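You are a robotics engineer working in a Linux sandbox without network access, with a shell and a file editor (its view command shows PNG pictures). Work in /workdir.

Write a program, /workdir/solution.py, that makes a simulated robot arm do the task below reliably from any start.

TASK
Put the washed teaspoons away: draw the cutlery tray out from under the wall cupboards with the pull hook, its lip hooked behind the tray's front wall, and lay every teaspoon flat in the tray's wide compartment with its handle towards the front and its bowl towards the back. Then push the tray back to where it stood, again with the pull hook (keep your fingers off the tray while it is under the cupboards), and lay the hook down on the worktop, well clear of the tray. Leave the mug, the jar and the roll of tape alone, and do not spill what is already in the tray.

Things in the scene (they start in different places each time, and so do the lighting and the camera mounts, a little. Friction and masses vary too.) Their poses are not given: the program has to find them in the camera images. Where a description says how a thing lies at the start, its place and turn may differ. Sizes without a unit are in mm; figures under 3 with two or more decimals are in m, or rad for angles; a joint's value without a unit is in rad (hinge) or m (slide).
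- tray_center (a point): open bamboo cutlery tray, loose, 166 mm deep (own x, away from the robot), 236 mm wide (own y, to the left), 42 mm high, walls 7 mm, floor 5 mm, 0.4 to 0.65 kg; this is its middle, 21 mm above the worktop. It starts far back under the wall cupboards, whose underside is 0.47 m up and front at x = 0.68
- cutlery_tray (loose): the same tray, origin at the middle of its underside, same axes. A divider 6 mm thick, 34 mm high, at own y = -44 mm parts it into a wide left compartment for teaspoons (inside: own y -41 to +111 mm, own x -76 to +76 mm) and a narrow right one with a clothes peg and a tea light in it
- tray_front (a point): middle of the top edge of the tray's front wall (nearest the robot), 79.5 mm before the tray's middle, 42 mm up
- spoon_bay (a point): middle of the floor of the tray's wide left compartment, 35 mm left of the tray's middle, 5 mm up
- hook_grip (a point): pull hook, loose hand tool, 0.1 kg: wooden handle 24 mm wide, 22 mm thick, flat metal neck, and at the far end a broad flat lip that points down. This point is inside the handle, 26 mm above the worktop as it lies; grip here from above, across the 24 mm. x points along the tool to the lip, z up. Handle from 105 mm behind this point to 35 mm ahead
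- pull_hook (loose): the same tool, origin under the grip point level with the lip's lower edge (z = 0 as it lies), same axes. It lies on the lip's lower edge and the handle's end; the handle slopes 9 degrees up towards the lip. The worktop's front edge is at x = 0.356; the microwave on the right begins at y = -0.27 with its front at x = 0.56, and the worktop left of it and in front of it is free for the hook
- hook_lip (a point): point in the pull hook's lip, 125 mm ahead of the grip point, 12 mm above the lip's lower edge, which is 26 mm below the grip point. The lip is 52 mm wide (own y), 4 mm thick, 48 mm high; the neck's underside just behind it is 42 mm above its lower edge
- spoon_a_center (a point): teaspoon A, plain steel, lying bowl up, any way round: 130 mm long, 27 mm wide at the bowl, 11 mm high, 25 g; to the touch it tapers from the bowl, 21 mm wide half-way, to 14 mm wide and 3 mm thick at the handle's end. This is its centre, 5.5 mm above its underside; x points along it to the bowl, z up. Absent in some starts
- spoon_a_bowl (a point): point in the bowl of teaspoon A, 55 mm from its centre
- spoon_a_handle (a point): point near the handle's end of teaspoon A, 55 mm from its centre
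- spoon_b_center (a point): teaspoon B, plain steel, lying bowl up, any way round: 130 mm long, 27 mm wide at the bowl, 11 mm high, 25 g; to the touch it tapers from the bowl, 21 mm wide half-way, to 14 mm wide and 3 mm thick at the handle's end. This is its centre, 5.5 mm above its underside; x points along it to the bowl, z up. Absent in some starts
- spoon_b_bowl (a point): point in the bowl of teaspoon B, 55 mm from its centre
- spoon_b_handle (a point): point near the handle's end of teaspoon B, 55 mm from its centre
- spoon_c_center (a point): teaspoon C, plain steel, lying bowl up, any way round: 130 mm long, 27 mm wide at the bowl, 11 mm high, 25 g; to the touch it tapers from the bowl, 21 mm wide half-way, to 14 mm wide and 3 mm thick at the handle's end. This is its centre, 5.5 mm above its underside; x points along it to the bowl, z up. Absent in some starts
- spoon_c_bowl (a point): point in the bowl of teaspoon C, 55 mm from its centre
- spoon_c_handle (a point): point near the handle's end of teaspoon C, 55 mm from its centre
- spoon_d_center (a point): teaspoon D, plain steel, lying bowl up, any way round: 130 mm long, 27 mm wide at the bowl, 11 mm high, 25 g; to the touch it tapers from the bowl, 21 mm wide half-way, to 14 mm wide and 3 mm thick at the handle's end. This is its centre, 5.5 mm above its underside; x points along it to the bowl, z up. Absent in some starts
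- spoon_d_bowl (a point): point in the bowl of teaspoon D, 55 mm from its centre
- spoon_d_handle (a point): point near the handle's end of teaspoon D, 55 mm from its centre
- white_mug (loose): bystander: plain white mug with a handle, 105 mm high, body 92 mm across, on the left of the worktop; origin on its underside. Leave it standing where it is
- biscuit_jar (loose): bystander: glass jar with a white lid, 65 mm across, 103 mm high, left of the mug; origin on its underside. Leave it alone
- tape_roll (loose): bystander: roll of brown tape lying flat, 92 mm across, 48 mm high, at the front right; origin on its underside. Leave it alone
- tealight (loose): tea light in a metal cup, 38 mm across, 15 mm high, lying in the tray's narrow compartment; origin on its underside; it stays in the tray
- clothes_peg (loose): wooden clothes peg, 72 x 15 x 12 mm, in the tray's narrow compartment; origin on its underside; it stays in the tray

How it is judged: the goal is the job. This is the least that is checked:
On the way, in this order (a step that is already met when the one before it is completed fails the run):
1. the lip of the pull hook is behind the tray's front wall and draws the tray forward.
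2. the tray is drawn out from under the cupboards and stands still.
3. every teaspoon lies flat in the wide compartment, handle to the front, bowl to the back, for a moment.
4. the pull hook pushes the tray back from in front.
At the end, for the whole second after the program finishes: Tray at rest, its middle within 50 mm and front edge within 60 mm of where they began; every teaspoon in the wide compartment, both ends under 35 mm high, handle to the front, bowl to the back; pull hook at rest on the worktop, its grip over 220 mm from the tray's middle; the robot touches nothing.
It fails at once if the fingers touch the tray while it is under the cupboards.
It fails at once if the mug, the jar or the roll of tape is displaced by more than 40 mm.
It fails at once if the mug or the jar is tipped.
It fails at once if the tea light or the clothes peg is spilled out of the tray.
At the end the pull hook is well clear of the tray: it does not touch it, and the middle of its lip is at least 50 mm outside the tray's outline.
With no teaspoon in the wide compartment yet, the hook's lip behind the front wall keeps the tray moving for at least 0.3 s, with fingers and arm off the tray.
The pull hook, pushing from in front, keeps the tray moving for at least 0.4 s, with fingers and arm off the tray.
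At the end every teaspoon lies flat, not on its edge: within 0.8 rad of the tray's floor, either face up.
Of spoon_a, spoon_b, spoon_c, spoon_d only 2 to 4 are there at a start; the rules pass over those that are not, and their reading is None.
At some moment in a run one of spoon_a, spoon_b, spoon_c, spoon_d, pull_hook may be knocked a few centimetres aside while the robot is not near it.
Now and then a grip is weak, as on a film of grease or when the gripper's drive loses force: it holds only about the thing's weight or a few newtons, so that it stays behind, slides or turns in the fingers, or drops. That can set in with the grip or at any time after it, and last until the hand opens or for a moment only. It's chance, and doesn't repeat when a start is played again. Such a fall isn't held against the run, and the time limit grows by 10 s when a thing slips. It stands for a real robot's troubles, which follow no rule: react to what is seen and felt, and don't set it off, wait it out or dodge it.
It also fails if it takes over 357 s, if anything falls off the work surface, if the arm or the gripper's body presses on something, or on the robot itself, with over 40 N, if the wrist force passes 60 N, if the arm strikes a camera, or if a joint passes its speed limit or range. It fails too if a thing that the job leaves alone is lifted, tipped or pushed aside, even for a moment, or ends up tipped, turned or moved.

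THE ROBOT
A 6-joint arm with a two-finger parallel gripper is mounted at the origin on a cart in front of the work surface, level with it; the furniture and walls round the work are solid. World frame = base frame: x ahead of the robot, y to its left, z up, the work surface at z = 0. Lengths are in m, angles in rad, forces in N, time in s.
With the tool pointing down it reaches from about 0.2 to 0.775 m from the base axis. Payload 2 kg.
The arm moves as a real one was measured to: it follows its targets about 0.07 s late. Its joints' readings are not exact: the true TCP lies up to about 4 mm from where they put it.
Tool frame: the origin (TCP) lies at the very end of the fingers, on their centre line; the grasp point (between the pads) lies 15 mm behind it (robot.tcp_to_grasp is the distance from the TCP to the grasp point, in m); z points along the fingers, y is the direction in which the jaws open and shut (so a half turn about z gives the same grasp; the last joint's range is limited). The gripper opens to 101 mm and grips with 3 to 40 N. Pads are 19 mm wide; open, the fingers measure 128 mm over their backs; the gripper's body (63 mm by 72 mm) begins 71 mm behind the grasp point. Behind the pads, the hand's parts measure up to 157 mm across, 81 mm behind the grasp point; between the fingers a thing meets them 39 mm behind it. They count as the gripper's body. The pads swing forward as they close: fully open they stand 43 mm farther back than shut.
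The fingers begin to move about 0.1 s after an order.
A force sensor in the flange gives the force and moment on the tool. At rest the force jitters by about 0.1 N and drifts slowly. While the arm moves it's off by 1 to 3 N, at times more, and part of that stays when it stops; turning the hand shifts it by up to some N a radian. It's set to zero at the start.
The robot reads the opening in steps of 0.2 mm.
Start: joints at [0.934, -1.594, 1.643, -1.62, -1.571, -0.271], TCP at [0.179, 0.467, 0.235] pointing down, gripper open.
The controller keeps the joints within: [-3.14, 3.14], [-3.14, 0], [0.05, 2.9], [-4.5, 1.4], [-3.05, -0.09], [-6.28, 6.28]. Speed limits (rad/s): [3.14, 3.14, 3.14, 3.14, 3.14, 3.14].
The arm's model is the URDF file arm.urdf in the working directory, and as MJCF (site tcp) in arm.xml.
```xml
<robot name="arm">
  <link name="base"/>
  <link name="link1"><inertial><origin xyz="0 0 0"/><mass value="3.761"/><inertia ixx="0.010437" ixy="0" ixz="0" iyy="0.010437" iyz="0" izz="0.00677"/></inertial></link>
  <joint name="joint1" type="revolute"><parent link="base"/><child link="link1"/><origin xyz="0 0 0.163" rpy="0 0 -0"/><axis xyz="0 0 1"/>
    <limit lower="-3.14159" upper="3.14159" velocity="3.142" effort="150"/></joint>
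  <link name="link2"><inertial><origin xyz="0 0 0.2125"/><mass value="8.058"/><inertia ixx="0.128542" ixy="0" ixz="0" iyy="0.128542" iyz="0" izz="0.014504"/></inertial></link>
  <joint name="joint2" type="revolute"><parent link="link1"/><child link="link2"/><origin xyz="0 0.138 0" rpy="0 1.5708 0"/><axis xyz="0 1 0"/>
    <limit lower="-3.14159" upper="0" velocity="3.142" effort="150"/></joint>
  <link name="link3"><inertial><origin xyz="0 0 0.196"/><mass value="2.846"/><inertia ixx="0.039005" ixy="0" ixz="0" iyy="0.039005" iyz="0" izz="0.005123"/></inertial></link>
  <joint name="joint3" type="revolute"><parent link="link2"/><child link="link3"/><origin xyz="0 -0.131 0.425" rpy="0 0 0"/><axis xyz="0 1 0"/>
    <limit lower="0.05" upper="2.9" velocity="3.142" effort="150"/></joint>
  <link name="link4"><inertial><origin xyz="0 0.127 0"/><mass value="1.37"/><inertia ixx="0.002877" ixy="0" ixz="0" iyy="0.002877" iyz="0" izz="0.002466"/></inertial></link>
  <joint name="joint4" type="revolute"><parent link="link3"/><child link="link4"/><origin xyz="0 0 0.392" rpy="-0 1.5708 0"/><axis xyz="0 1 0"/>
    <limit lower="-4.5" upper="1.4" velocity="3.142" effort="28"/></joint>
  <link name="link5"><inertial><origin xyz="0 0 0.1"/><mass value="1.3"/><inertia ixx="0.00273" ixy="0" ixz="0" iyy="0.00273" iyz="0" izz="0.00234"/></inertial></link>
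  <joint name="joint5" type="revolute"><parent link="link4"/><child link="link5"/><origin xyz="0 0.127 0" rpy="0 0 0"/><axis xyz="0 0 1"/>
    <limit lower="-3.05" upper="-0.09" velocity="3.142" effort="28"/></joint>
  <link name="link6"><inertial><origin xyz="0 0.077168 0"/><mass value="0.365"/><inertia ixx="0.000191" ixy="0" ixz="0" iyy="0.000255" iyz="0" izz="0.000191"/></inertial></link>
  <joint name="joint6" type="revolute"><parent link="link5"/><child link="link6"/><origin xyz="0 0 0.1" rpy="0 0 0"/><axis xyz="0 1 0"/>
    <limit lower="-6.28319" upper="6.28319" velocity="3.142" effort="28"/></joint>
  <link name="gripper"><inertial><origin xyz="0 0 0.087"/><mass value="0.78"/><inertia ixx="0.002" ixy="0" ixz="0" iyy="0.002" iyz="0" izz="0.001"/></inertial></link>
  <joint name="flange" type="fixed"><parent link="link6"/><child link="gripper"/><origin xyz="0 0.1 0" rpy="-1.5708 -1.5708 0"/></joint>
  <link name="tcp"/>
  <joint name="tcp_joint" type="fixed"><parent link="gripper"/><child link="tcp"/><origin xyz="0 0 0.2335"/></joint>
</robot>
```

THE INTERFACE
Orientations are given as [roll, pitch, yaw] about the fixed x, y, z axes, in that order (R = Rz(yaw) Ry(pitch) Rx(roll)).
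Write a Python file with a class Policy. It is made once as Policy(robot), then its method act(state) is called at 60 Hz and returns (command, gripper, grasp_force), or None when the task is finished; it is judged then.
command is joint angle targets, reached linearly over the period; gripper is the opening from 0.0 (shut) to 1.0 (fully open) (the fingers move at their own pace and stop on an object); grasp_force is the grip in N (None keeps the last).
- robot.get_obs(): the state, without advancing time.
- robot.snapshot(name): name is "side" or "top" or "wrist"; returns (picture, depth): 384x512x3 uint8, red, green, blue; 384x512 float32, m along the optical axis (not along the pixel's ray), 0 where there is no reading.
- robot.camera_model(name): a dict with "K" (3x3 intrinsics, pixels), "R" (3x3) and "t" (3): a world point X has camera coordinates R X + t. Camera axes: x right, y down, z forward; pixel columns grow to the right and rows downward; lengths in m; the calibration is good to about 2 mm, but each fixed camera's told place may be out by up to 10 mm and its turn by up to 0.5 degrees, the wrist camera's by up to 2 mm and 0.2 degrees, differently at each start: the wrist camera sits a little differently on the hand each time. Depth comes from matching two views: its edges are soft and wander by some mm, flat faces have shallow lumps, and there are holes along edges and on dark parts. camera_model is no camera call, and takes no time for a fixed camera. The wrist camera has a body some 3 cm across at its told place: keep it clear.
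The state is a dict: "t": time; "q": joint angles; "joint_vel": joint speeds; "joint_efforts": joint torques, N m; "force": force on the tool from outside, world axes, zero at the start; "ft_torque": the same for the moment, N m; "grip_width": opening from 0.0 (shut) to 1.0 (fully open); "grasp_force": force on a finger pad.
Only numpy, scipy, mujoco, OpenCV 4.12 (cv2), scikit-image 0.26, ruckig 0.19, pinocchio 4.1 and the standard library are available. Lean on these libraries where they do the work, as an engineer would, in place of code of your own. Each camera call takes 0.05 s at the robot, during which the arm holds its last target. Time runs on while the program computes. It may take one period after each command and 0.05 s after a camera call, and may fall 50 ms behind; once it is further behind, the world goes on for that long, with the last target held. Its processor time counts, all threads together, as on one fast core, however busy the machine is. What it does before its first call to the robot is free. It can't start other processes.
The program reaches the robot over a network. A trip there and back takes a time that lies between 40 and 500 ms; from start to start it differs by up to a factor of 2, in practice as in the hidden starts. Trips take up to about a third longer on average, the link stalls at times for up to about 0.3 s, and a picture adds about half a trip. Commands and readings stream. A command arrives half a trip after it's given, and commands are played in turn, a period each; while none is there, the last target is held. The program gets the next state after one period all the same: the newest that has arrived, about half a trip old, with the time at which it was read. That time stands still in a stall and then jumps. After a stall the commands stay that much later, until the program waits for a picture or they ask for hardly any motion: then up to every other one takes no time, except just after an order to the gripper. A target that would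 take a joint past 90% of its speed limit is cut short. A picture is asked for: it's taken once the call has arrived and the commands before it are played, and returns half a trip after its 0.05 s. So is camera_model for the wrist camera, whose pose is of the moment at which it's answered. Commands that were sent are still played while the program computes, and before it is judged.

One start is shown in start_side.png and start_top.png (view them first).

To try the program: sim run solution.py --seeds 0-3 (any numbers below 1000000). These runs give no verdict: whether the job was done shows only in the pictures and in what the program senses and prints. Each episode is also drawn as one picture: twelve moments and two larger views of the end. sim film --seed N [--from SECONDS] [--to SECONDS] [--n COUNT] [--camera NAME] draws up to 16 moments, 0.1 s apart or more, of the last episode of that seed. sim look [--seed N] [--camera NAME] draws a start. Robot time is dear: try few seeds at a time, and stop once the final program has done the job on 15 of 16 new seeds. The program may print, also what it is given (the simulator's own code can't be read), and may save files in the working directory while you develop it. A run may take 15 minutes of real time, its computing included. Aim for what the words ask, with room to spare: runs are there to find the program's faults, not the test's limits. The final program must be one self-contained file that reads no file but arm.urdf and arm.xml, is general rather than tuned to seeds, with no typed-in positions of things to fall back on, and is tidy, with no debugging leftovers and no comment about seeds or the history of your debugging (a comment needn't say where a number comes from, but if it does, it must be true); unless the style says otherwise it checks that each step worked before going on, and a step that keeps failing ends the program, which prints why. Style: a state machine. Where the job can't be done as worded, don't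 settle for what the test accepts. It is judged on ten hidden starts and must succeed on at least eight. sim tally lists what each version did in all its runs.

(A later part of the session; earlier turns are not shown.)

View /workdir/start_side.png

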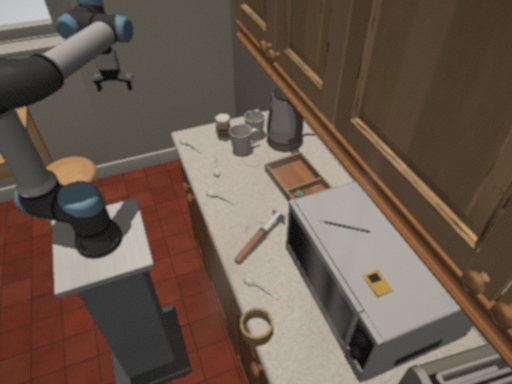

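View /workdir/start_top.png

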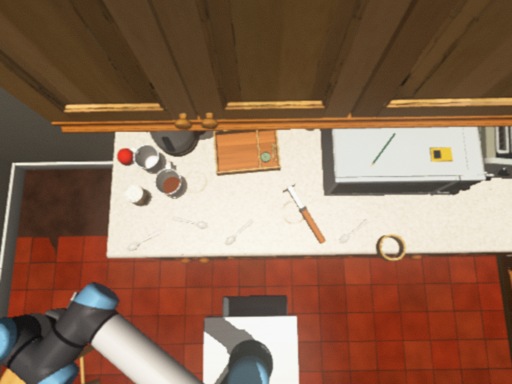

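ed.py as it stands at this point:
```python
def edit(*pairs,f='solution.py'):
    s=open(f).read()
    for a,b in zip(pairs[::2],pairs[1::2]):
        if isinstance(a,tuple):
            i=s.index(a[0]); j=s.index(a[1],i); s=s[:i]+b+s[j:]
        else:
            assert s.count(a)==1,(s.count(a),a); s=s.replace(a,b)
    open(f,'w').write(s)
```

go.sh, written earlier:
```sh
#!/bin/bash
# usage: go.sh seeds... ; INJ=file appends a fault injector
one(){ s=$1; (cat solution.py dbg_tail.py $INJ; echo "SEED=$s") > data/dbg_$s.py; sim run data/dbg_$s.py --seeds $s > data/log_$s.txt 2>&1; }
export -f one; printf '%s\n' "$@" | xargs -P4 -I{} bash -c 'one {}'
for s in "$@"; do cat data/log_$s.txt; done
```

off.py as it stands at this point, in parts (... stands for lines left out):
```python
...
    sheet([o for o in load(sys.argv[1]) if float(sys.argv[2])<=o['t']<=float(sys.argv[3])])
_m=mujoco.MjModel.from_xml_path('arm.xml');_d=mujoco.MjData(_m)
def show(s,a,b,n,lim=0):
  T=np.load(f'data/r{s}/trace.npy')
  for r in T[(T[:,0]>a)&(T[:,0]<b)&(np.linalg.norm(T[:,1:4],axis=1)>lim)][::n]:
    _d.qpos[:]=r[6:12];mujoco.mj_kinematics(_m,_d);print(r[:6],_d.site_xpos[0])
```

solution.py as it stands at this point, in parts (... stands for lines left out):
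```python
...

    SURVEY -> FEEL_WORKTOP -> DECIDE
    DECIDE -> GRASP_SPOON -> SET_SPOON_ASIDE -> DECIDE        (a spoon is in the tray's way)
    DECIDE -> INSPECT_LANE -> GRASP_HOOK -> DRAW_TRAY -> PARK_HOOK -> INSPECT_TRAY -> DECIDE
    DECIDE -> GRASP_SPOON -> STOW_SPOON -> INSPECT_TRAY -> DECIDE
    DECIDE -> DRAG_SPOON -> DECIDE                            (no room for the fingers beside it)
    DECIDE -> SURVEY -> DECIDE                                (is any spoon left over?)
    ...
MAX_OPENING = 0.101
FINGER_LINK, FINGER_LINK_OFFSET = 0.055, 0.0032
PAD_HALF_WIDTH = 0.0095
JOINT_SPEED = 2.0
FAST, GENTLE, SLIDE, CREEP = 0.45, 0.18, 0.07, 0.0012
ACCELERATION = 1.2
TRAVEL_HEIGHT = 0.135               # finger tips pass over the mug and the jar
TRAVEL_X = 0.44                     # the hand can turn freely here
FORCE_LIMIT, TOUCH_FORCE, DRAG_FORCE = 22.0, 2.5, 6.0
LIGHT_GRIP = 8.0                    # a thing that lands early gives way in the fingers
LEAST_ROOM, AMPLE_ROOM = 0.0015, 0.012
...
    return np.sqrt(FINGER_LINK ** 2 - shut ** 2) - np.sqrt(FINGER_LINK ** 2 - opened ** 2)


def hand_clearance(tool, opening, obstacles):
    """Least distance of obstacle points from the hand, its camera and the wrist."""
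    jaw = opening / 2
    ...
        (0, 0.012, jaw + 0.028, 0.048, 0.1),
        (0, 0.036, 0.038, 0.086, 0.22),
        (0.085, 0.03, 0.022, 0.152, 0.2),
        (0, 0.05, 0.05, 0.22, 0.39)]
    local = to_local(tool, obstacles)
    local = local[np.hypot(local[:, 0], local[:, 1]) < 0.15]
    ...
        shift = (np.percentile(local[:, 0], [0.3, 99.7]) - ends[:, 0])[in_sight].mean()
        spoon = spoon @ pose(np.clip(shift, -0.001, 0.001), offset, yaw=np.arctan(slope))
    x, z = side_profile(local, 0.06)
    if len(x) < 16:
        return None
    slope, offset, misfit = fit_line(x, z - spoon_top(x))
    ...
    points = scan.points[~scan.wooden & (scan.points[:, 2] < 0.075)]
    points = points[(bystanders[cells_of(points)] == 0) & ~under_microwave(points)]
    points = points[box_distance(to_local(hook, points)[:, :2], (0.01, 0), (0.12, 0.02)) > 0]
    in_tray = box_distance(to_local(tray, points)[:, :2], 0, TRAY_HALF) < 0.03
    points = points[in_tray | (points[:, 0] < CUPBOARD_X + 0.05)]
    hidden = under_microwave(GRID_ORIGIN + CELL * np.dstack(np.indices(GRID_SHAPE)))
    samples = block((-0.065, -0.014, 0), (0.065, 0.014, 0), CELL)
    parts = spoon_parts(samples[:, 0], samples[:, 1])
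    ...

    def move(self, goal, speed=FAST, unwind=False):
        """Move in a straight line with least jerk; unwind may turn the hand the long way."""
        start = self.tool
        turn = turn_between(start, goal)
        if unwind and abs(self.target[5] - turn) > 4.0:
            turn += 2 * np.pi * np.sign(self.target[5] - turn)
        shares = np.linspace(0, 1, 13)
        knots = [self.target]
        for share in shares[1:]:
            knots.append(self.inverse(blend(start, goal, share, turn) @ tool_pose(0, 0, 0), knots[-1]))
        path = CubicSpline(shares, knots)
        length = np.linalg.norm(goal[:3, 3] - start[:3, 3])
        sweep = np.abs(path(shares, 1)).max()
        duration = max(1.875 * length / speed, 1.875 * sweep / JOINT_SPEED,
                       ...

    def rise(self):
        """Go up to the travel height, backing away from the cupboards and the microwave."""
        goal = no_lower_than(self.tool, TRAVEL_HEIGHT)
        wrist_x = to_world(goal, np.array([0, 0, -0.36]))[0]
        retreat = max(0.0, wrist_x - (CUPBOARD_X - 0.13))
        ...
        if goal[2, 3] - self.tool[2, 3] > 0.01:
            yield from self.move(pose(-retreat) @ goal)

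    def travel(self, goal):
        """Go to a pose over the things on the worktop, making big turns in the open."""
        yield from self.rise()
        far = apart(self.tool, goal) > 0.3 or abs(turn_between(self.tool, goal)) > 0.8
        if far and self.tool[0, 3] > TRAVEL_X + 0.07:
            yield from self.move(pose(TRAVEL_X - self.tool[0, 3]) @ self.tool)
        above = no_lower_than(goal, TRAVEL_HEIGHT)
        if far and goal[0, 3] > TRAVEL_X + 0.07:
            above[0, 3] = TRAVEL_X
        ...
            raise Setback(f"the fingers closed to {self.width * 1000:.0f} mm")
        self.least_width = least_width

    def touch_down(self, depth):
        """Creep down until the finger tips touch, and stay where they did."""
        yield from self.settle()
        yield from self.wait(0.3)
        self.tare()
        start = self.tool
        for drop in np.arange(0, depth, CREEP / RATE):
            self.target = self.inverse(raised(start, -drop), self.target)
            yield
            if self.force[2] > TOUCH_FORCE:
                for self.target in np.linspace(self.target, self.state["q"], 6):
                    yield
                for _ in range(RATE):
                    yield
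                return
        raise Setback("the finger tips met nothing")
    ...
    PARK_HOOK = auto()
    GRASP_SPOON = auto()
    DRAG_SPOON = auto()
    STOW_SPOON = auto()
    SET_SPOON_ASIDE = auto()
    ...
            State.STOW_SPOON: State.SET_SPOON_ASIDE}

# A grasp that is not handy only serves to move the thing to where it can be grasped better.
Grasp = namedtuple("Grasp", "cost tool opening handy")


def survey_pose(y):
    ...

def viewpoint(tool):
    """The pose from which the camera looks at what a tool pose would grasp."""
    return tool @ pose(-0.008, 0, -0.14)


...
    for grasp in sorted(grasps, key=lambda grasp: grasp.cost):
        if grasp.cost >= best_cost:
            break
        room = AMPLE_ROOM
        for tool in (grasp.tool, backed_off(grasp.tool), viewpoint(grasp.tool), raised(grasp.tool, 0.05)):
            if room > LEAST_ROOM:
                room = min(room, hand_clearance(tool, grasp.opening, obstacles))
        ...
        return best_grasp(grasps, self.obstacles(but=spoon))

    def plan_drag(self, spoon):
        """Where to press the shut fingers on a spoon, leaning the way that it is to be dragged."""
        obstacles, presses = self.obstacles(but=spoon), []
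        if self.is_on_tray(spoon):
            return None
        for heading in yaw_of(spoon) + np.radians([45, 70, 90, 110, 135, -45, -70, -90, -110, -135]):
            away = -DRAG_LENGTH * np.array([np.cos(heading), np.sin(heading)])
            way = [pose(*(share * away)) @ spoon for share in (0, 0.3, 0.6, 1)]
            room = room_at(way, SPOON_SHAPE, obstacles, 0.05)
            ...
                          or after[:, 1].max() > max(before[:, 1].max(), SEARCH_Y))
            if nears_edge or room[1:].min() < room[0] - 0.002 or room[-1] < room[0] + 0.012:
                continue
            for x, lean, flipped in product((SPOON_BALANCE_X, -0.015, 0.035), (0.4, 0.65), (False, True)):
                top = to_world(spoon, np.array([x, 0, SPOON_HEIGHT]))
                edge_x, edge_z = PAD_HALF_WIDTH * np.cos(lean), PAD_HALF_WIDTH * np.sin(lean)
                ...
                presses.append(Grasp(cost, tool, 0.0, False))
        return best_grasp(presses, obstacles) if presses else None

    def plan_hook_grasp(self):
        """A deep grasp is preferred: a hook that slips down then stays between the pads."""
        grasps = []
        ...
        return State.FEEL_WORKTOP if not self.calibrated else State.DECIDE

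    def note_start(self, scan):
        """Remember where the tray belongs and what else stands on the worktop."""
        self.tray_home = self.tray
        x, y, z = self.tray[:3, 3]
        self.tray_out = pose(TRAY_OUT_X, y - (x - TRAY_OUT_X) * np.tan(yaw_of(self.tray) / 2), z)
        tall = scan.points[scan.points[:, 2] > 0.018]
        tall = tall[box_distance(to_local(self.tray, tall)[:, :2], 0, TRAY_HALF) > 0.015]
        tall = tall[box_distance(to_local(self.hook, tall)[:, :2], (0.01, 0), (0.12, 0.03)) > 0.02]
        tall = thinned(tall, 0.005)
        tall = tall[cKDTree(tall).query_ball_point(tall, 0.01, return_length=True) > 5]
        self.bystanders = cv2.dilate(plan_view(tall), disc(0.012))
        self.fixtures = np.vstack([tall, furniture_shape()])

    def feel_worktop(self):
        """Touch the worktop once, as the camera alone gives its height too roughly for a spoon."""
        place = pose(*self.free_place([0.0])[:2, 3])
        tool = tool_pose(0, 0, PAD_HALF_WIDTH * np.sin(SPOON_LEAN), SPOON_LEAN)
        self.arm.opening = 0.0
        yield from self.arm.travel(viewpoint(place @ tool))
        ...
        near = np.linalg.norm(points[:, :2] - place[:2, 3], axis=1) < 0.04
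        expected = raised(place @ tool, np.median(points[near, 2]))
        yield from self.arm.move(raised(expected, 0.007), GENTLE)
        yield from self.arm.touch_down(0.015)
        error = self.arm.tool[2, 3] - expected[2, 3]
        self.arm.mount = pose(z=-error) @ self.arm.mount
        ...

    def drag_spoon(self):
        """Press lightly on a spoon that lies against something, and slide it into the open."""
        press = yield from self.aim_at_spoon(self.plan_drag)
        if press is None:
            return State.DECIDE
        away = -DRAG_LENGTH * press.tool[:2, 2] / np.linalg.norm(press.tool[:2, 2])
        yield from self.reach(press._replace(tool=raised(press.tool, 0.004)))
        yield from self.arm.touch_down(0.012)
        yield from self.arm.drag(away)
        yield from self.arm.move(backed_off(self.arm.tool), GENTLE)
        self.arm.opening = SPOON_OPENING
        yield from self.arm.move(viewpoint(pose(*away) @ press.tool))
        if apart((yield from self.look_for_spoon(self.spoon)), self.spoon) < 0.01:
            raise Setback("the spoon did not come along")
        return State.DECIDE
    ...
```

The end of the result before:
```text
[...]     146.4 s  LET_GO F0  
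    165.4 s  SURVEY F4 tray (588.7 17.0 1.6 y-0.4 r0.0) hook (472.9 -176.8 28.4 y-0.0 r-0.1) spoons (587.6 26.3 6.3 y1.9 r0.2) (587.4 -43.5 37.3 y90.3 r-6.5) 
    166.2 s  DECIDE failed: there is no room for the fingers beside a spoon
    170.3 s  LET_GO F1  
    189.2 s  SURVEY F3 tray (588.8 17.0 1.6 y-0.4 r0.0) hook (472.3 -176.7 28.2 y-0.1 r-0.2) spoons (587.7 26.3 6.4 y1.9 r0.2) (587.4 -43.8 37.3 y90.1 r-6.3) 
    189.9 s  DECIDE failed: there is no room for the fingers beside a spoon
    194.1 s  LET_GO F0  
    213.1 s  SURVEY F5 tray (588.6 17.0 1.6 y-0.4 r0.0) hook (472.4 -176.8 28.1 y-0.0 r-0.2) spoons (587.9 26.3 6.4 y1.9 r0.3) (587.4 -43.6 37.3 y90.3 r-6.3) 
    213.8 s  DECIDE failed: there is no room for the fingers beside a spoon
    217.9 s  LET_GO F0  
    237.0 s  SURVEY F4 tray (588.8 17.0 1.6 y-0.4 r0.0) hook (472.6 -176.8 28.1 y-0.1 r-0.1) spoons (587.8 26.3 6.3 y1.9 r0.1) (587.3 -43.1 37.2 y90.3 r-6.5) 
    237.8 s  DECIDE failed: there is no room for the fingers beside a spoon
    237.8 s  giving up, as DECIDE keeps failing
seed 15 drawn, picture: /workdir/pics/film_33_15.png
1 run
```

```bash
cd /workdir; cat > t.py <<'E'
from off import *
show(14,120,133,40)
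a=load(14); b=load(15)
sheet([o for o in a if 116<o['t']<135][:3]+[o for o in b if 118<o['t']<119.5])
def pol(o):
    p=Policy.__new__(Policy); p.tray=o['tray'];p.hook=o['hook'];p.fixtures=o['fx'];p.spoons=o['sp'];p.tcp_to_grasp=.015
    p.arm=type('A',(),dict(tool=o['tool'])); return p
p=pol(b[-1]); s=p.spoons[1]
for lean in (.15,-.15):
  t=s@tool_pose(.008,0,.001,lean)
  print([hand_clearance(x,.042,ob) for x in (t,viewpoint(t)) for ob in (p.fixtures,to_world(p.tray,TRAY_SHAPE))])
E
python t.py
```

View /workdir/m.png

```text
[120.35     0.0126   0.0525  -0.0919   0.0419   0.    ] [0.3989 0.0493 0.1244]
[121.0167  -0.6134   0.2167   0.1284   0.       0.    ] [0.4138 0.0487 0.1103]
[121.6833  -0.5274   0.3432   1.0396  -0.       0.    ] [0.4638 0.0475 0.059 ]
[122.35     0.4229   0.0911  -0.1536  -0.       0.    ] [0.4925 0.0462 0.0208]
[123.0333  -0.0496  -0.0121  -0.0746  -0.       0.    ] [0.4931 0.0461 0.0203]
[123.7     -0.0166   0.3137   0.1225  -0.       0.    ] [0.4931 0.0461 0.0195]
[124.3667   0.1888   0.2577   0.4653  -0.       0.    ] [0.4931 0.0461 0.0187]
[125.0333   0.5866   0.7679   0.3823  -0.       0.    ] [0.4931 0.0461 0.018 ]
[125.7083   0.8337  -0.0181   0.3509  -0.       0.    ] [0.4931 0.0461 0.0172]
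[126.375   -0.0342   0.654    0.3174  -0.       0.    ] [0.4931 0.0461 0.0164]
[127.0333  -0.222    0.6321   1.3987   0.       0.2979] [0.4931 0.0461 0.0157]
[127.7      0.1893   0.1162   2.2536   0.       0.8898] [0.4932 0.0461 0.015 ]
[128.3667   0.4081  -0.2417   1.547   -0.       0.4135] [0.4933 0.0461 0.015 ]
[129.025    0.4632  -0.3452   1.4509  -0.       0.4154] [0.4933 0.0461 0.015 ]
[129.6917   0.555    0.7091   0.1187  -0.       0.    ] [0.4901 0.0463 0.0148]
[130.3583   0.4849   0.4037   0.7019  -0.       0.    ] [0.4805 0.0467 0.0146]
[131.0333  -0.1101   0.1161   0.069   -0.       0.    ] [0.4668 0.0474 0.0144]
[131.7      0.3633   0.5138   0.8882  -0.       0.    ] [0.4528 0.048  0.0142]
[132.3667  -0.5185   0.6377   0.5831  -0.       0.    ] [0.4424 0.0485 0.014 ]
[np.float64(0.02250873837793274), np.float64(0.0040122946030336885), np.float64(-0.002626393221589182), np.float64(0.03)]
[np.float64(0.022914907897455525), np.float64(0.0014347127259640264), np.float64(-0.0019494440223845888), np.float64(0.03)]
```

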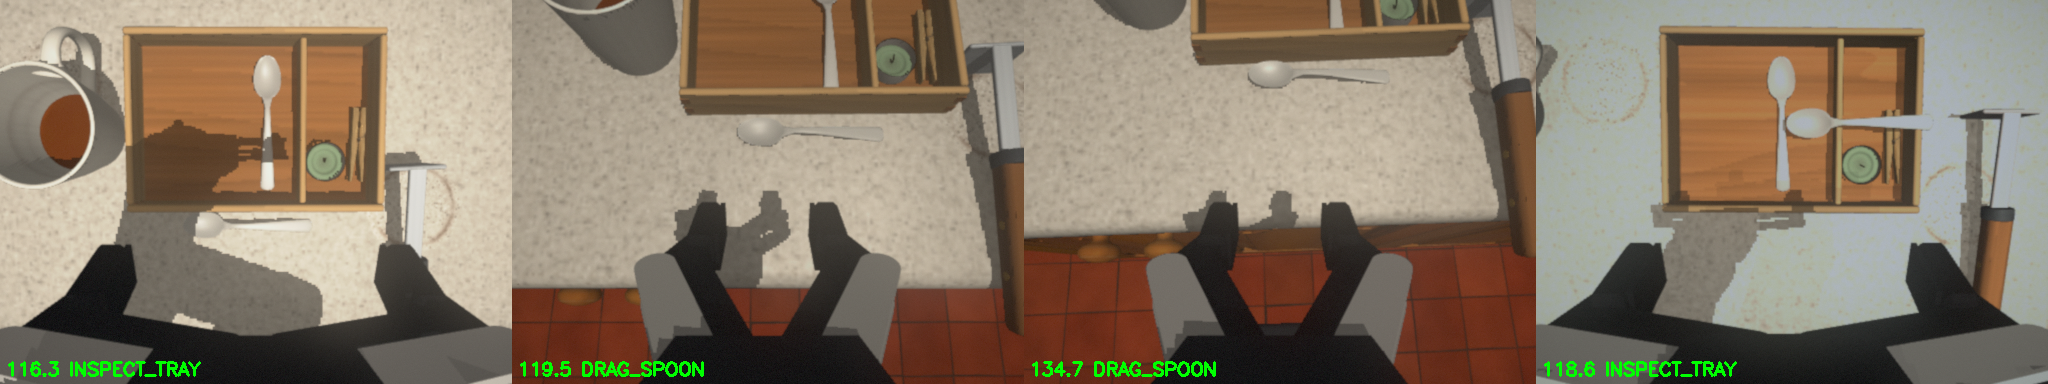

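```bash
cd /workdir; python - <<'E'
from ed import edit
edit(
"(0, 0.05, 0.05, 0.22, 0.39)","(0, 0.043, 0.043, 0.22, 0.39)",
"def hand_clearance(",'''def wrist_of(tool):
    return to_world(tool, np.array([0, 0, -0.335]))


def clear_of_cupboards(tool):
    """A tool pose, drawn back if need be so that the wrist may rise past the cupboards."""
    return pose(min(0.0, CUPBOARD_X - 0.125 - wrist_of(tool)[0])) @ tool


def hand_clearance(''',
("        goal = no_lower_than(self.tool, TRAVEL_HEIGHT)","    def travel"),'''        start = self.tool
        goal = clear_of_cupboards(no_lower_than(start, TRAVEL_HEIGHT))
        if goal[1, 3] < MICROWAVE_Y:
            goal[0, 3] = min(goal[0, 3], TRAVEL_X)
        if goal[0, 3] < start[0, 3]:
            yield from self.move(no_lower_than(start, SPOON_CARRY_Z), GENTLE)
        if goal[2, 3] - start[2, 3] > 0.01:
            yield from self.move(goal)

''',
"above = no_lower_than(goal, TRAVEL_HEIGHT)","above = clear_of_cupboards(no_lower_than(goal, TRAVEL_HEIGHT))",
"    return tool @ pose(-0.008, 0, -0.14)","    return clear_of_cupboards(tool @ pose(-0.008, 0, -0.14))",
"        room = AMPLE_ROOM\n","        room = min(AMPLE_ROOM, np.linalg.norm(wrist_of(grasp.tool) - SHOULDER) - FOLDED_REACH)\n",
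"JOINT_SPEED = 2.0\n","SHOULDER, FOLDED_REACH = np.array([0, 0, 0.163]), 0.28      # the wrist comes no nearer\nJOINT_SPEED = 2.0\n",
"def touch_down(self, depth):","def touch_down(self, depth, force):","self.force[2] > TOUCH_FORCE","self.force[2] > force",
"until the finger tips touch, and stay where they did","until the finger tips press with some force, and stay there",
"touch_down(0.015)","touch_down(0.015, TOUCH_FORCE)","touch_down(0.012)","touch_down(0.014, DRAG_FORCE)","22.0, 2.5, 6.0","22.0, 2.5, 4.5",
'Grasp = namedtuple("Grasp", "cost tool opening handy")','Grasp = namedtuple("Grasp", "cost tool opening handy")\nDrag = namedtuple("Drag", "cost tool opening shift")',
"on a spoon, leaning the way that it is to be dragged.","on a spoon and which way to drag it, or None.",
"        obstacles, presses = self.obstacles(but=spoon), []\n        if self.is_on_tray(spoon):\n            return None\n","        if self.is_on_tray(spoon):\n            return None\n        obstacles, drags = self.obstacles(but=spoon), []\n",
("            for x, lean, flipped in product((SPOON_BALANCE_X, -0.015","    def plan_hook_grasp"),'''            for x, lean, flipped in product((SPOON_BALANCE_X, -0.015, 0.035), (0, 0.4, 0.65), (False, True)):
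                top = to_world(spoon, np.array([x, 0, SPOON_HEIGHT]))
                lowest_edge = pose(PAD_HALF_WIDTH if lean else 0.0)
                tool = pose(*top, heading, lean) @ lowest_edge @ tool_pose(0, 0, 0, flipped=flipped)
                cost = 30 * abs(x - SPOON_BALANCE_X) + lean + flipped - 60 * room[-1]
                drags.append(Drag(cost, tool, 0.0, away))
        return best_grasp(drags, obstacles) if drags else None

''',
("        press = yield from self.aim","        if apart((yield"),'''        drag = yield from self.aim_at_spoon(self.plan_drag)
        if drag is None:
            return State.DECIDE
        yield from self.reach(drag._replace(tool=raised(drag.tool, 0.004)))
        yield from self.arm.touch_down(0.014, DRAG_FORCE)
        yield from self.arm.drag(drag.shift)
        yield from self.arm.move(backed_off(self.arm.tool), GENTLE)
        self.arm.opening = SPOON_OPENING
        yield from self.arm.move(viewpoint(pose(*drag.shift) @ drag.tool))
''',
"""    in_tray = box_distance(to_local(tray, points)[:, :2], 0, TRAY_HALF) < 0.03
    points = points[in_tray | (points[:, 0] < CUPBOARD_X + 0.05)]
""","""    from_tray = box_distance(to_local(tray, points)[:, :2], 0, TRAY_HALF)
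    tray_floor = (from_tray < 0) & (points[:, 2] < TRAY_FLOOR + 0.002)
    points = points[~tray_floor & ((from_tray < 0.03) | (points[:, 0] < CUPBOARD_X + 0.05))]
""",
"if len(x) < 16:","if len(x) < (24 if in_sight.all() else 16):",
("        x, y, z = self.tray[:3, 3]\n","        tall = scan.points["),"",
"""        self.fixtures = np.vstack([tall, furniture_shape()])
""","""        self.fixtures = np.vstack([tall, furniture_shape()])
        x, y, z = self.tray[:3, 3]
        y -= (x - TRAY_OUT_X) * np.tan(yaw_of(self.tray) / 2)
        places = [pose(TRAY_OUT_X, y + aside, z) for aside in (0, -0.01, 0.01, -0.02, 0.02, -0.03, 0.03)]
        self.tray_out = places[np.argmax(room_at(places, TRAY_SHAPE, self.fixtures, 0.03))]
""",
"where the tray belongs and what else stands on the worktop.","the tray's place and what else stands about; choose where to draw it to.",
)
E
cat > t.py <<'E'
from off import *
for s in (2,3,4,5,6,7,8,9,10,11,12,13,14,15):
  a=load(s); g=[]; out=[]
  for o in a+[dict(st='')]:
    if o['st']=='SURVEY': g.append(o); continue
    if g:
      n=o if 'by' in o else g[-1]
      sp=find_spoons(Scan.merged([scan(x) for x in g]),n['tray'],n['hook'],n['by']); out.append(f'S{len(sp)}'); g=[]
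    if o['st']=='INSPECT_TRAY':
      sc=scan(o); out.append(len([p for p in find_spoons(sc,o['tray'],o['hook'],o['by']) if apart(p,o['tray'])<.1])); last=o
  o=[o for o in a if o['st']=='STOW_SPOON'][0]
  print(s,*out,'room',room_at([o['tray']],TRAY_SHAPE,o['fx'],.2),'q3',np.load(f'data/r{s}/trace.npy')[:,8].max().round(2))
E
python t.py;  INJ=inj.py ./go.sh 14 15 16 17
```

```text
2 S3 0 1 2 3 S3 3 room [0.0853] q3 2.58
3 S3 0 1 2 3 S3 3 room [0.1303] q3 2.56
4 S4 0 1 2 3 4 4 room [0.0817] q3 2.59
5 S3 0 1 2 3 S3 3 room [0.1209] q3 2.59
6 S4 0 1 2 3 4 S4 4 room [0.1058] q3 2.56
7 S4 0 1 2 3 4 S4 4 4 room [0.0627] q3 2.59
8 S3 0 S3 1 S3 3 S3 3 room [0.0024] q3 2.55
9 S3 S3 0 S3 S3 2 3 S3 3 room [0.0971] q3 2.58
10 S3 0 1 2 3 S3 S3 3 room [0.1128] q3 2.58
11 S4 0 1 2 3 4 S4 4 room [0.0969] q3 2.56
12 S3 0 1 2 3 S3 3 room [0.0597] q3 2.56
13 S2 0 1 2 S2 S2 2 room [0.077] q3 2.59
14 S2 0 0 S3 1 S3 S3 S3 S2 room [0.0004] q3 2.83
15 S2 0 1 2 S4 room [0.1063] q3 2.59
seed 14: stopped at 144.90 s: the arm or the gripper's body pressed on something with over 40 N (arm wrist2 on pelmet_c0) (144.9 s, 6.03 s of it while the program computed)
  peaks (forces smoothed over 0.04 s; joint_speed as a share of its limit): {'wrist_N': 22.25, 'joint_speed': 0.63}
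  printed:
     18.6 s  SURVEY F3 tray (784.5 11.1 1.8 y4.5 r0.0) hook (521.0 -175.3 27.9 y13.8 r-0.1) spoons (431.1 367.6 1.9 y67.3 r0.0) (514.7 266.7 1.1 y-172.0 r0.0) 
     31.9 s  FEEL_WORKTOP F7 0.4 
     34.9 s  INSPECT_LANE F3  
     39.0 s  GRASP_HOOK F3 w=23.7 f=16.5 (4.2 -0.0 -19.6 y0.0 r12.0) 
     52.4 s  DRAW_TRAY F2  [-0.5 0.6 r0.2] [-0.5 -0.1 r-0.0] [-0.5 -0.1 r0.1] [-0.5 -0.0 r-0.0] [-0.5 -0.1 r0.0] [2.5 0.4 r0.0]
     59.7 s  PARK_HOOK F3 (471.0 -205.1 28.2 y0.1 r-0.2) [-0.5 -0.1 r-0.1]
     62.0 s  INSPECT_TRAY F3 tray (590.1 -24.1 1.2 y0.0 r0.0) in:  n=2 
     70.7 s  GRASP_SPOON F6 w=21.5 f=12.4 (8.0 -0.0 0.9 y-0.0 r8.6) 
     81.6 s  STOW_SPOON F4  [-0.9 0.0 r0.9] [0.6 0.0 r-0.3]
     86.1 s  INSPECT_TRAY failed: the spoon does not lie properly in the compartment
     89.5 s  LET_GO F0  
    104.5 s  SURVEY F3 tray (589.9 -24.2 1.2 y0.1 r0.0) hook (426.4 -168.1 25.2 y0.1 r1.1) spoons (431.2 367.4 1.5 y67.1 r0.0) (489.8 -16.2 0.8 y90.5 r0.0) 
    110.9 s  GRASP_SPOON F5 w=21.5 f=12.6 (8.0 0.0 0.9 y0.0 r8.6) 
    118.0 s  STOW_SPOON F3  [-0.9 0.1 r1.0] [0.2 -0.0 r0.0]
    120.8 s  INSPECT_TRAY F3 tray (590.0 -24.2 1.2 y-0.0 r0.0) in: (-101.1 8.8 -0.1 y91.0 r0.0) (0.8 7.6 4.9 y0.1 r-0.1) n=2 
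    136.4 s  DRAG_SPOON F8  
    141.6 s  GRASP_SPOON F6 w=21.5 f=12.6 (8.0 -0.0 0.9 y-0.0 r8.6) 
seed 14 drawn, picture: /workdir/pics/film_38_14.png
1 run
seed 15: ran (238.39 s, 8.57 s of it while the program computed)
  peaks (forces smoothed over 0.04 s; joint_speed as a share of its limit): {'wrist_N': 7.87, 'joint_speed': 0.63}
  printed:
     18.9 s  SURVEY F3 tray (778.3 6.3 3.6 y-6.8 r0.0) hook (519.4 -66.9 30.2 y27.6 r-0.2) spoons (476.6 342.3 3.3 y-46.3 r0.0) (484.7 -11.7 2.8 y-179.5 r0.0) 
     33.5 s  FEEL_WORKTOP F8 2.2 
     41.1 s  GRASP_SPOON F7 w=23.3 f=11.9 (20.0 -0.0 0.9 y-0.0 r8.6) 
     50.8 s  SET_SPOON_ASIDE F5  
     53.0 s  INSPECT_LANE F3  
     58.4 s  GRASP_HOOK F3 w=23.9 f=9.6 (4.2 -0.0 -19.6 y-0.0 r12.0) 
     59.3 s  DRAW_TRAY failed: it slid 19 mm and turned -0 degrees in the fingers
     59.7 s  PARK_HOOK failed: it slipped out of the fingers
     60.8 s  LET_GO F2  [-0.5 -18.9 r-0.1]
     77.1 s  SURVEY F6 tray (780.5 6.0 1.9 y-6.4 r0.0) hook (562.5 -100.7 28.5 y30.4 r-0.2) spoons (476.7 342.9 1.4 y-45.9 r0.0) (426.1 163.3 1.2 y92.4 r0.0) 
     79.5 s  INSPECT_LANE F3  
     83.8 s  GRASP_HOOK F3 w=23.7 f=16.3 (4.2 -0.0 -19.6 y0.0 r12.0) 
     98.0 s  DRAW_TRAY F3  [-0.5 0.1 r-0.2] [-0.5 -0.1 r0.0] [-0.5 -0.1 r0.1] [2.5 0.4 r-0.1] [-0.5 -0.1 r0.0] [-0.5 -0.0 r-0.0]
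    105.6 s  PARK_HOOK F3 (472.7 -178.1 28.4 y-0.2 r-0.1) [-0.5 -0.1 r0.0]
    108.0 s  INSPECT_TRAY F2 tray (587.5 17.4 1.5 y-0.4 r0.0) in:  n=2 
    113.6 s  GRASP_SPOON F5 w=21.5 f=13.0 (8.0 0.0 0.9 y0.0 r8.6) 
    120.5 s  STOW_SPOON F3  [-0.9 0.0 r0.6] [-0.1 -0.0 r0.2]
    123.2 s  INSPECT_TRAY F2 tray (587.6 17.4 1.5 y-0.4 r0.0) in: (0.4 9.4 5.0 y1.3 r0.0) n=2 
    129.3 s  GRASP_SPOON F4 w=21.5 f=12.7 (8.0 -0.0 0.9 y-0.0 r8.6) 
    138.8 s  STOW_SPOON F6  [-0.3 0.0 r0.5] [-0.1 0.1 r0.2]
    144.4 s  INSPECT_TRAY failed: the spoon does not lie properly in the compartment
    147.8 s  LET_GO F0  
    166.9 s  SURVEY F4 tray (587.6 17.3 1.6 y-0.3 r0.0) hook (472.0 -176.8 28.2 y0.1 r-0.2) spoons (587.2 26.4 6.3 y1.9 r0.2) (586.5 -43.2 37.3 y90.5 r-6.1) 
    175.6 s  GRASP_SPOON F4 w=20.4 f=13.6 (8.0 0.0 3.2 y0.0 r22.9) 
    184.3 s  STOW_SPOON F3  [0.1 0.2 r-0.2] [-0.3 0.0 r0.1]
    187.1 s  INSPECT_TRAY F3 tray (587.6 17.4 1.5 y-0.3 r0.0) in: (0.5 9.3 5.1 y1.1 r-0.0) (-0.0 59.4 5.3 y0.8 r0.1) n=2 
    206.5 s  SURVEY F9 tray (587.7 17.3 1.5 y-0.3 r0.0) hook (471.3 -176.8 28.1 y0.1 r-0.1) spoons (587.4 77.0 6.6 y1.0 r0.1) (587.4 26.5 6.3 y1.8 r0.1) 
    211.4 s  GRASP_HOOK F5 w=23.7 f=16.0 (4.2 0.0 -19.6 y0.0 r12.0) 
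    223.6 s  PUSH_TRAY F3  [-0.5 0.1 r-0.2] [-0.5 -0.1 r0.0] [2.5 0.4 r-0.1] [-0.5 -0.1 r0.0] [-0.5 -0.1 r0.0]
    230.1 s  PARK_HOOK F3 (472.5 -178.3 28.3 y-0.3 r-0.1) [-0.5 -0.0 r0.0]
    233.7 s  INSPECT_TRAY F3 tray (776.7 6.1 1.9 y-6.8 r0.0) in: (0.9 9.7 4.9 y1.4 r-0.1) (1.4 59.9 5.6 y1.0 r0.2) n=2 
    236.9 s  finished: 2 of 2 spoons seen in the tray, which is 2 mm from where it stood
    236.9 s  INSPECT_HOOK F3  
seed 15 drawn, picture: /workdir/pics/film_37_15.png
1 run
seed 16: ran (223.95 s, 7.88 s of it while the program computed)
  peaks (forces smoothed over 0.04 s; joint_speed as a share of its limit): {'wrist_N': 6.87, 'joint_speed': 0.63}
  printed:
     18.8 s  SURVEY F6 tray (755.7 11.6 3.1 y-2.6 r0.0) hook (497.3 -86.9 29.7 y22.4 r-0.2) spoons (475.0 10.5 2.4 y-109.7 r0.0) (489.8 -366.2 2.8 y117.0 r0.0) (497.7 305.5 3.3 y-44.6 r0.0) (519.4 248.8 3.2 y-173.8 r0.0) 
     33.1 s  FEEL_WORKTOP F7 1.9 
     39.7 s  GRASP_SPOON F7 w=21.3 f=12.4 (8.0 0.0 0.9 y0.0 r8.6) 
     48.5 s  SET_SPOON_ASIDE F7  
     51.0 s  INSPECT_LANE F5  
     55.2 s  GRASP_HOOK F3 w=23.7 f=16.5 (4.2 0.0 -19.6 y-0.0 r12.0) 
     67.3 s  DRAW_TRAY F3  [2.5 0.6 r0.0] [-0.5 -0.1 r-0.0] [-0.5 -0.1 r0.0] [-0.5 -0.0 r-0.1] [-0.5 -0.0 r-0.0] [-0.5 -0.1 r0.0]
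     75.0 s  PARK_HOOK F3 (471.1 -184.9 28.3 y0.1 r-0.1) [2.5 0.4 r-0.0]
     77.3 s  INSPECT_TRAY F2 tray (589.5 15.6 1.3 y0.0 r0.0) in:  n=4 
     83.1 s  GRASP_SPOON F9 w=21.5 f=12.4 (8.0 -0.0 0.9 y0.0 r8.6) 
     90.1 s  STOW_SPOON F6  [-0.6 -0.3 r0.8] [-0.4 0.1 r0.5]
     92.8 s  INSPECT_TRAY F3 tray (589.7 15.6 1.3 y-0.0 r0.0) in: (0.2 -11.1 4.9 y-0.2 r0.0) n=4 
    101.9 s  GRASP_SPOON F7 w=24.6 f=12.6 (34.0 0.0 0.9 y0.0 r8.6) 
    110.9 s  STOW_SPOON F9  [-2.1 -0.8 r1.1] [0.6 0.0 r0.0]
    113.9 s  INSPECT_TRAY F2 tray (589.7 15.7 1.3 y-0.1 r0.0) in: (1.6 76.7 5.3 y0.3 r-0.0) (0.4 -11.2 4.9 y-0.3 r0.0) n=4 
    120.9 s  GRASP_SPOON F4 w=14.7 f=12.5 (-34.0 -0.0 3.2 y0.0 r22.9) 
    129.2 s  SET_SPOON_ASIDE F5  
    133.1 s  GRASP_SPOON F6 w=21.3 f=12.3 (8.0 -0.0 0.9 y0.0 r8.6) 
    139.8 s  STOW_SPOON F5  [-0.5 -0.3 r1.0] [0.5 0.1 r0.1]
    142.6 s  INSPECT_TRAY F2 tray (589.7 15.6 1.3 y-0.0 r0.0) in: (1.6 76.8 5.2 y0.3 r-0.1) (0.4 18.1 5.0 y-0.7 r-0.0) (0.5 -11.0 5.0 y-0.3 r0.1) n=4 
    150.3 s  GRASP_SPOON F5 w=21.5 f=12.8 (8.0 -0.0 0.9 y0.0 r-8.6) 
    159.6 s  SET_SPOON_ASIDE F7  
    163.6 s  GRASP_SPOON F8 w=21.5 f=12.6 (8.0 0.0 0.9 y0.0 r8.6) 
    171.1 s  STOW_SPOON F5  [-1.5 -0.2 r0.7] [0.5 0.2 r0.4]
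    173.9 s  INSPECT_TRAY F3 tray (589.7 15.6 1.3 y-0.0 r0.0) in: (1.0 -11.1 4.8 y-0.1 r-0.3) (1.8 76.7 5.2 y0.2 r-0.0) (0.3 18.5 5.0 y0.1 r0.1) (1.7 47.3 5.0 y-0.4 r-0.3) n=4 
    193.3 s  SURVEY F4 tray (589.8 15.5 1.4 y0.0 r0.0) hook (469.3 -183.7 27.7 y0.4 r-0.1) spoons (589.3 4.4 6.1 y1.0 r0.0) (590.5 92.4 6.4 y0.4 r-0.0) (589.7 34.1 6.2 y0.7 r0.0) (590.1 63.1 6.3 y0.1 r-0.0) 
    198.1 s  GRASP_HOOK F3 w=23.7 f=16.4 (4.2 0.0 -19.6 y-0.0 r12.0) 
    209.8 s  PUSH_TRAY F4  [-0.5 0.2 r-0.1] [2.5 0.4 r0.0] [-0.5 -0.1 r0.0] [-0.5 -0.1 r-0.0] [-0.5 -0.0 r0.0]
    216.2 s  PARK_HOOK F4 (473.1 -184.9 28.2 y-0.0 r-0.1) [-0.5 -0.1 r-0.0]
    219.5 s  INSPECT_TRAY F3 tray (755.1 11.7 1.4 y-2.5 r0.0) in: (3.3 76.9 5.5 y0.1 r-0.2) (2.8 -10.7 4.9 y0.2 r-0.1) (2.2 18.8 5.2 y-0.1 r0.2) (3.0 47.6 5.3 y-0.1 r-0.4) n=4 
    222.5 s  finished: 4 of 4 spoons seen in the tray, which is 1 mm from where it stood
    222.5 s  INSPECT_HOOK F3  
seed 16 drawn, picture: /workdir/pics/film_36_16.png
1 run
seed 17: ran (159.72 s, 4.55 s of it while the program computed)
  peaks (forces smoothed over 0.04 s; joint_speed as a share of its limit): {'wrist_N': 7.17, 'joint_speed': 0.62}
  printed:
     18.9 s  SURVEY F5 tray (776.5 -18.7 4.5 y-2.3 r0.0) hook (489.8 -166.1 30.6 y-9.8 r-0.2) spoons (458.6 -415.3 4.1 y-95.5 r0.0) (484.9 89.3 3.1 y-175.1 r0.0) 
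     34.4 s  FEEL_WORKTOP F8 2.1 
     41.0 s  GRASP_SPOON F8 w=21.7 f=12.5 (8.0 -0.0 0.9 y-0.0 r8.6) 
     51.1 s  SET_SPOON_ASIDE F5  
     53.4 s  INSPECT_LANE F3  
     57.4 s  GRASP_HOOK F3 w=23.7 f=16.5 (4.2 -0.0 -19.6 y-0.0 r12.0) 
     70.8 s  DRAW_TRAY F3  [-0.5 -0.1 r0.1] [-0.5 -0.1 r-0.0] [-0.5 -0.1 r0.0] [-0.5 -0.1 r-0.0] [2.5 0.4 r-0.0] [-0.5 -0.1 r0.0]
     78.2 s  PARK_HOOK F3 (472.8 -195.1 28.8 y-0.0 r-0.2) [-0.5 -0.1 r0.0]
     80.5 s  INSPECT_TRAY F3 tray (588.0 -14.5 1.8 y0.1 r0.0) in:  n=2 
     86.4 s  GRASP_SPOON F7 w=21.7 f=12.7 (8.0 -0.0 0.9 y-0.0 r8.6) 
     93.5 s  STOW_SPOON F4  [-0.2 -0.3 r0.8] [-0.1 -0.1 r-0.1]
     96.3 s  INSPECT_TRAY F2 tray (588.0 -14.4 1.8 y0.0 r0.0) in: (0.5 7.3 5.0 y0.6 r-0.1) n=2 
    102.0 s  GRASP_SPOON F3 w=21.7 f=12.8 (8.0 -0.0 0.9 y0.0 r8.6) 
    109.9 s  STOW_SPOON F5  [-0.1 -0.3 r0.7] [-0.3 0.2 r0.3]
    112.7 s  INSPECT_TRAY F2 tray (588.1 -14.6 1.8 y0.1 r0.0) in: (1.4 57.7 5.0 y-0.0 r-0.3) (0.6 7.5 4.9 y0.6 r-0.1) n=2 
    128.5 s  SURVEY F6 tray (588.1 -14.6 1.8 y-0.0 r0.0) hook (470.9 -194.2 28.6 y0.2 r-0.2) spoons (588.0 -7.2 6.6 y1.6 r0.1) (588.0 43.1 6.7 y1.1 r-0.1) 
    133.2 s  GRASP_HOOK F3 w=23.7 f=16.3 (4.2 -0.0 -19.6 y0.0 r12.0) 
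    145.5 s  PUSH_TRAY F3  [-0.5 -0.1 r0.2] [-0.5 -1.2 r-3.0] [-3.5 -4.8 r-1.1] [-0.5 -0.0 r-0.3] [-0.5 -0.1 r0.0]
    151.7 s  PARK_HOOK F4 (476.1 -200.3 29.0 y-0.0 r-0.2) [-0.5 -0.1 r0.0]
    155.2 s  INSPECT_TRAY F2 tray (776.8 -18.4 2.7 y-2.0 r0.0) in: (2.1 7.4 5.0 y0.4 r0.0) (3.3 57.9 5.3 y-0.1 r-0.1) n=2 
    158.3 s  finished: 2 of 2 spoons seen in the tray, which is 0 mm from where it stood
    158.3 s  INSPECT_HOOK F3  
seed 17 drawn, picture: /workdir/pics/film_35_17.png
1 run
```

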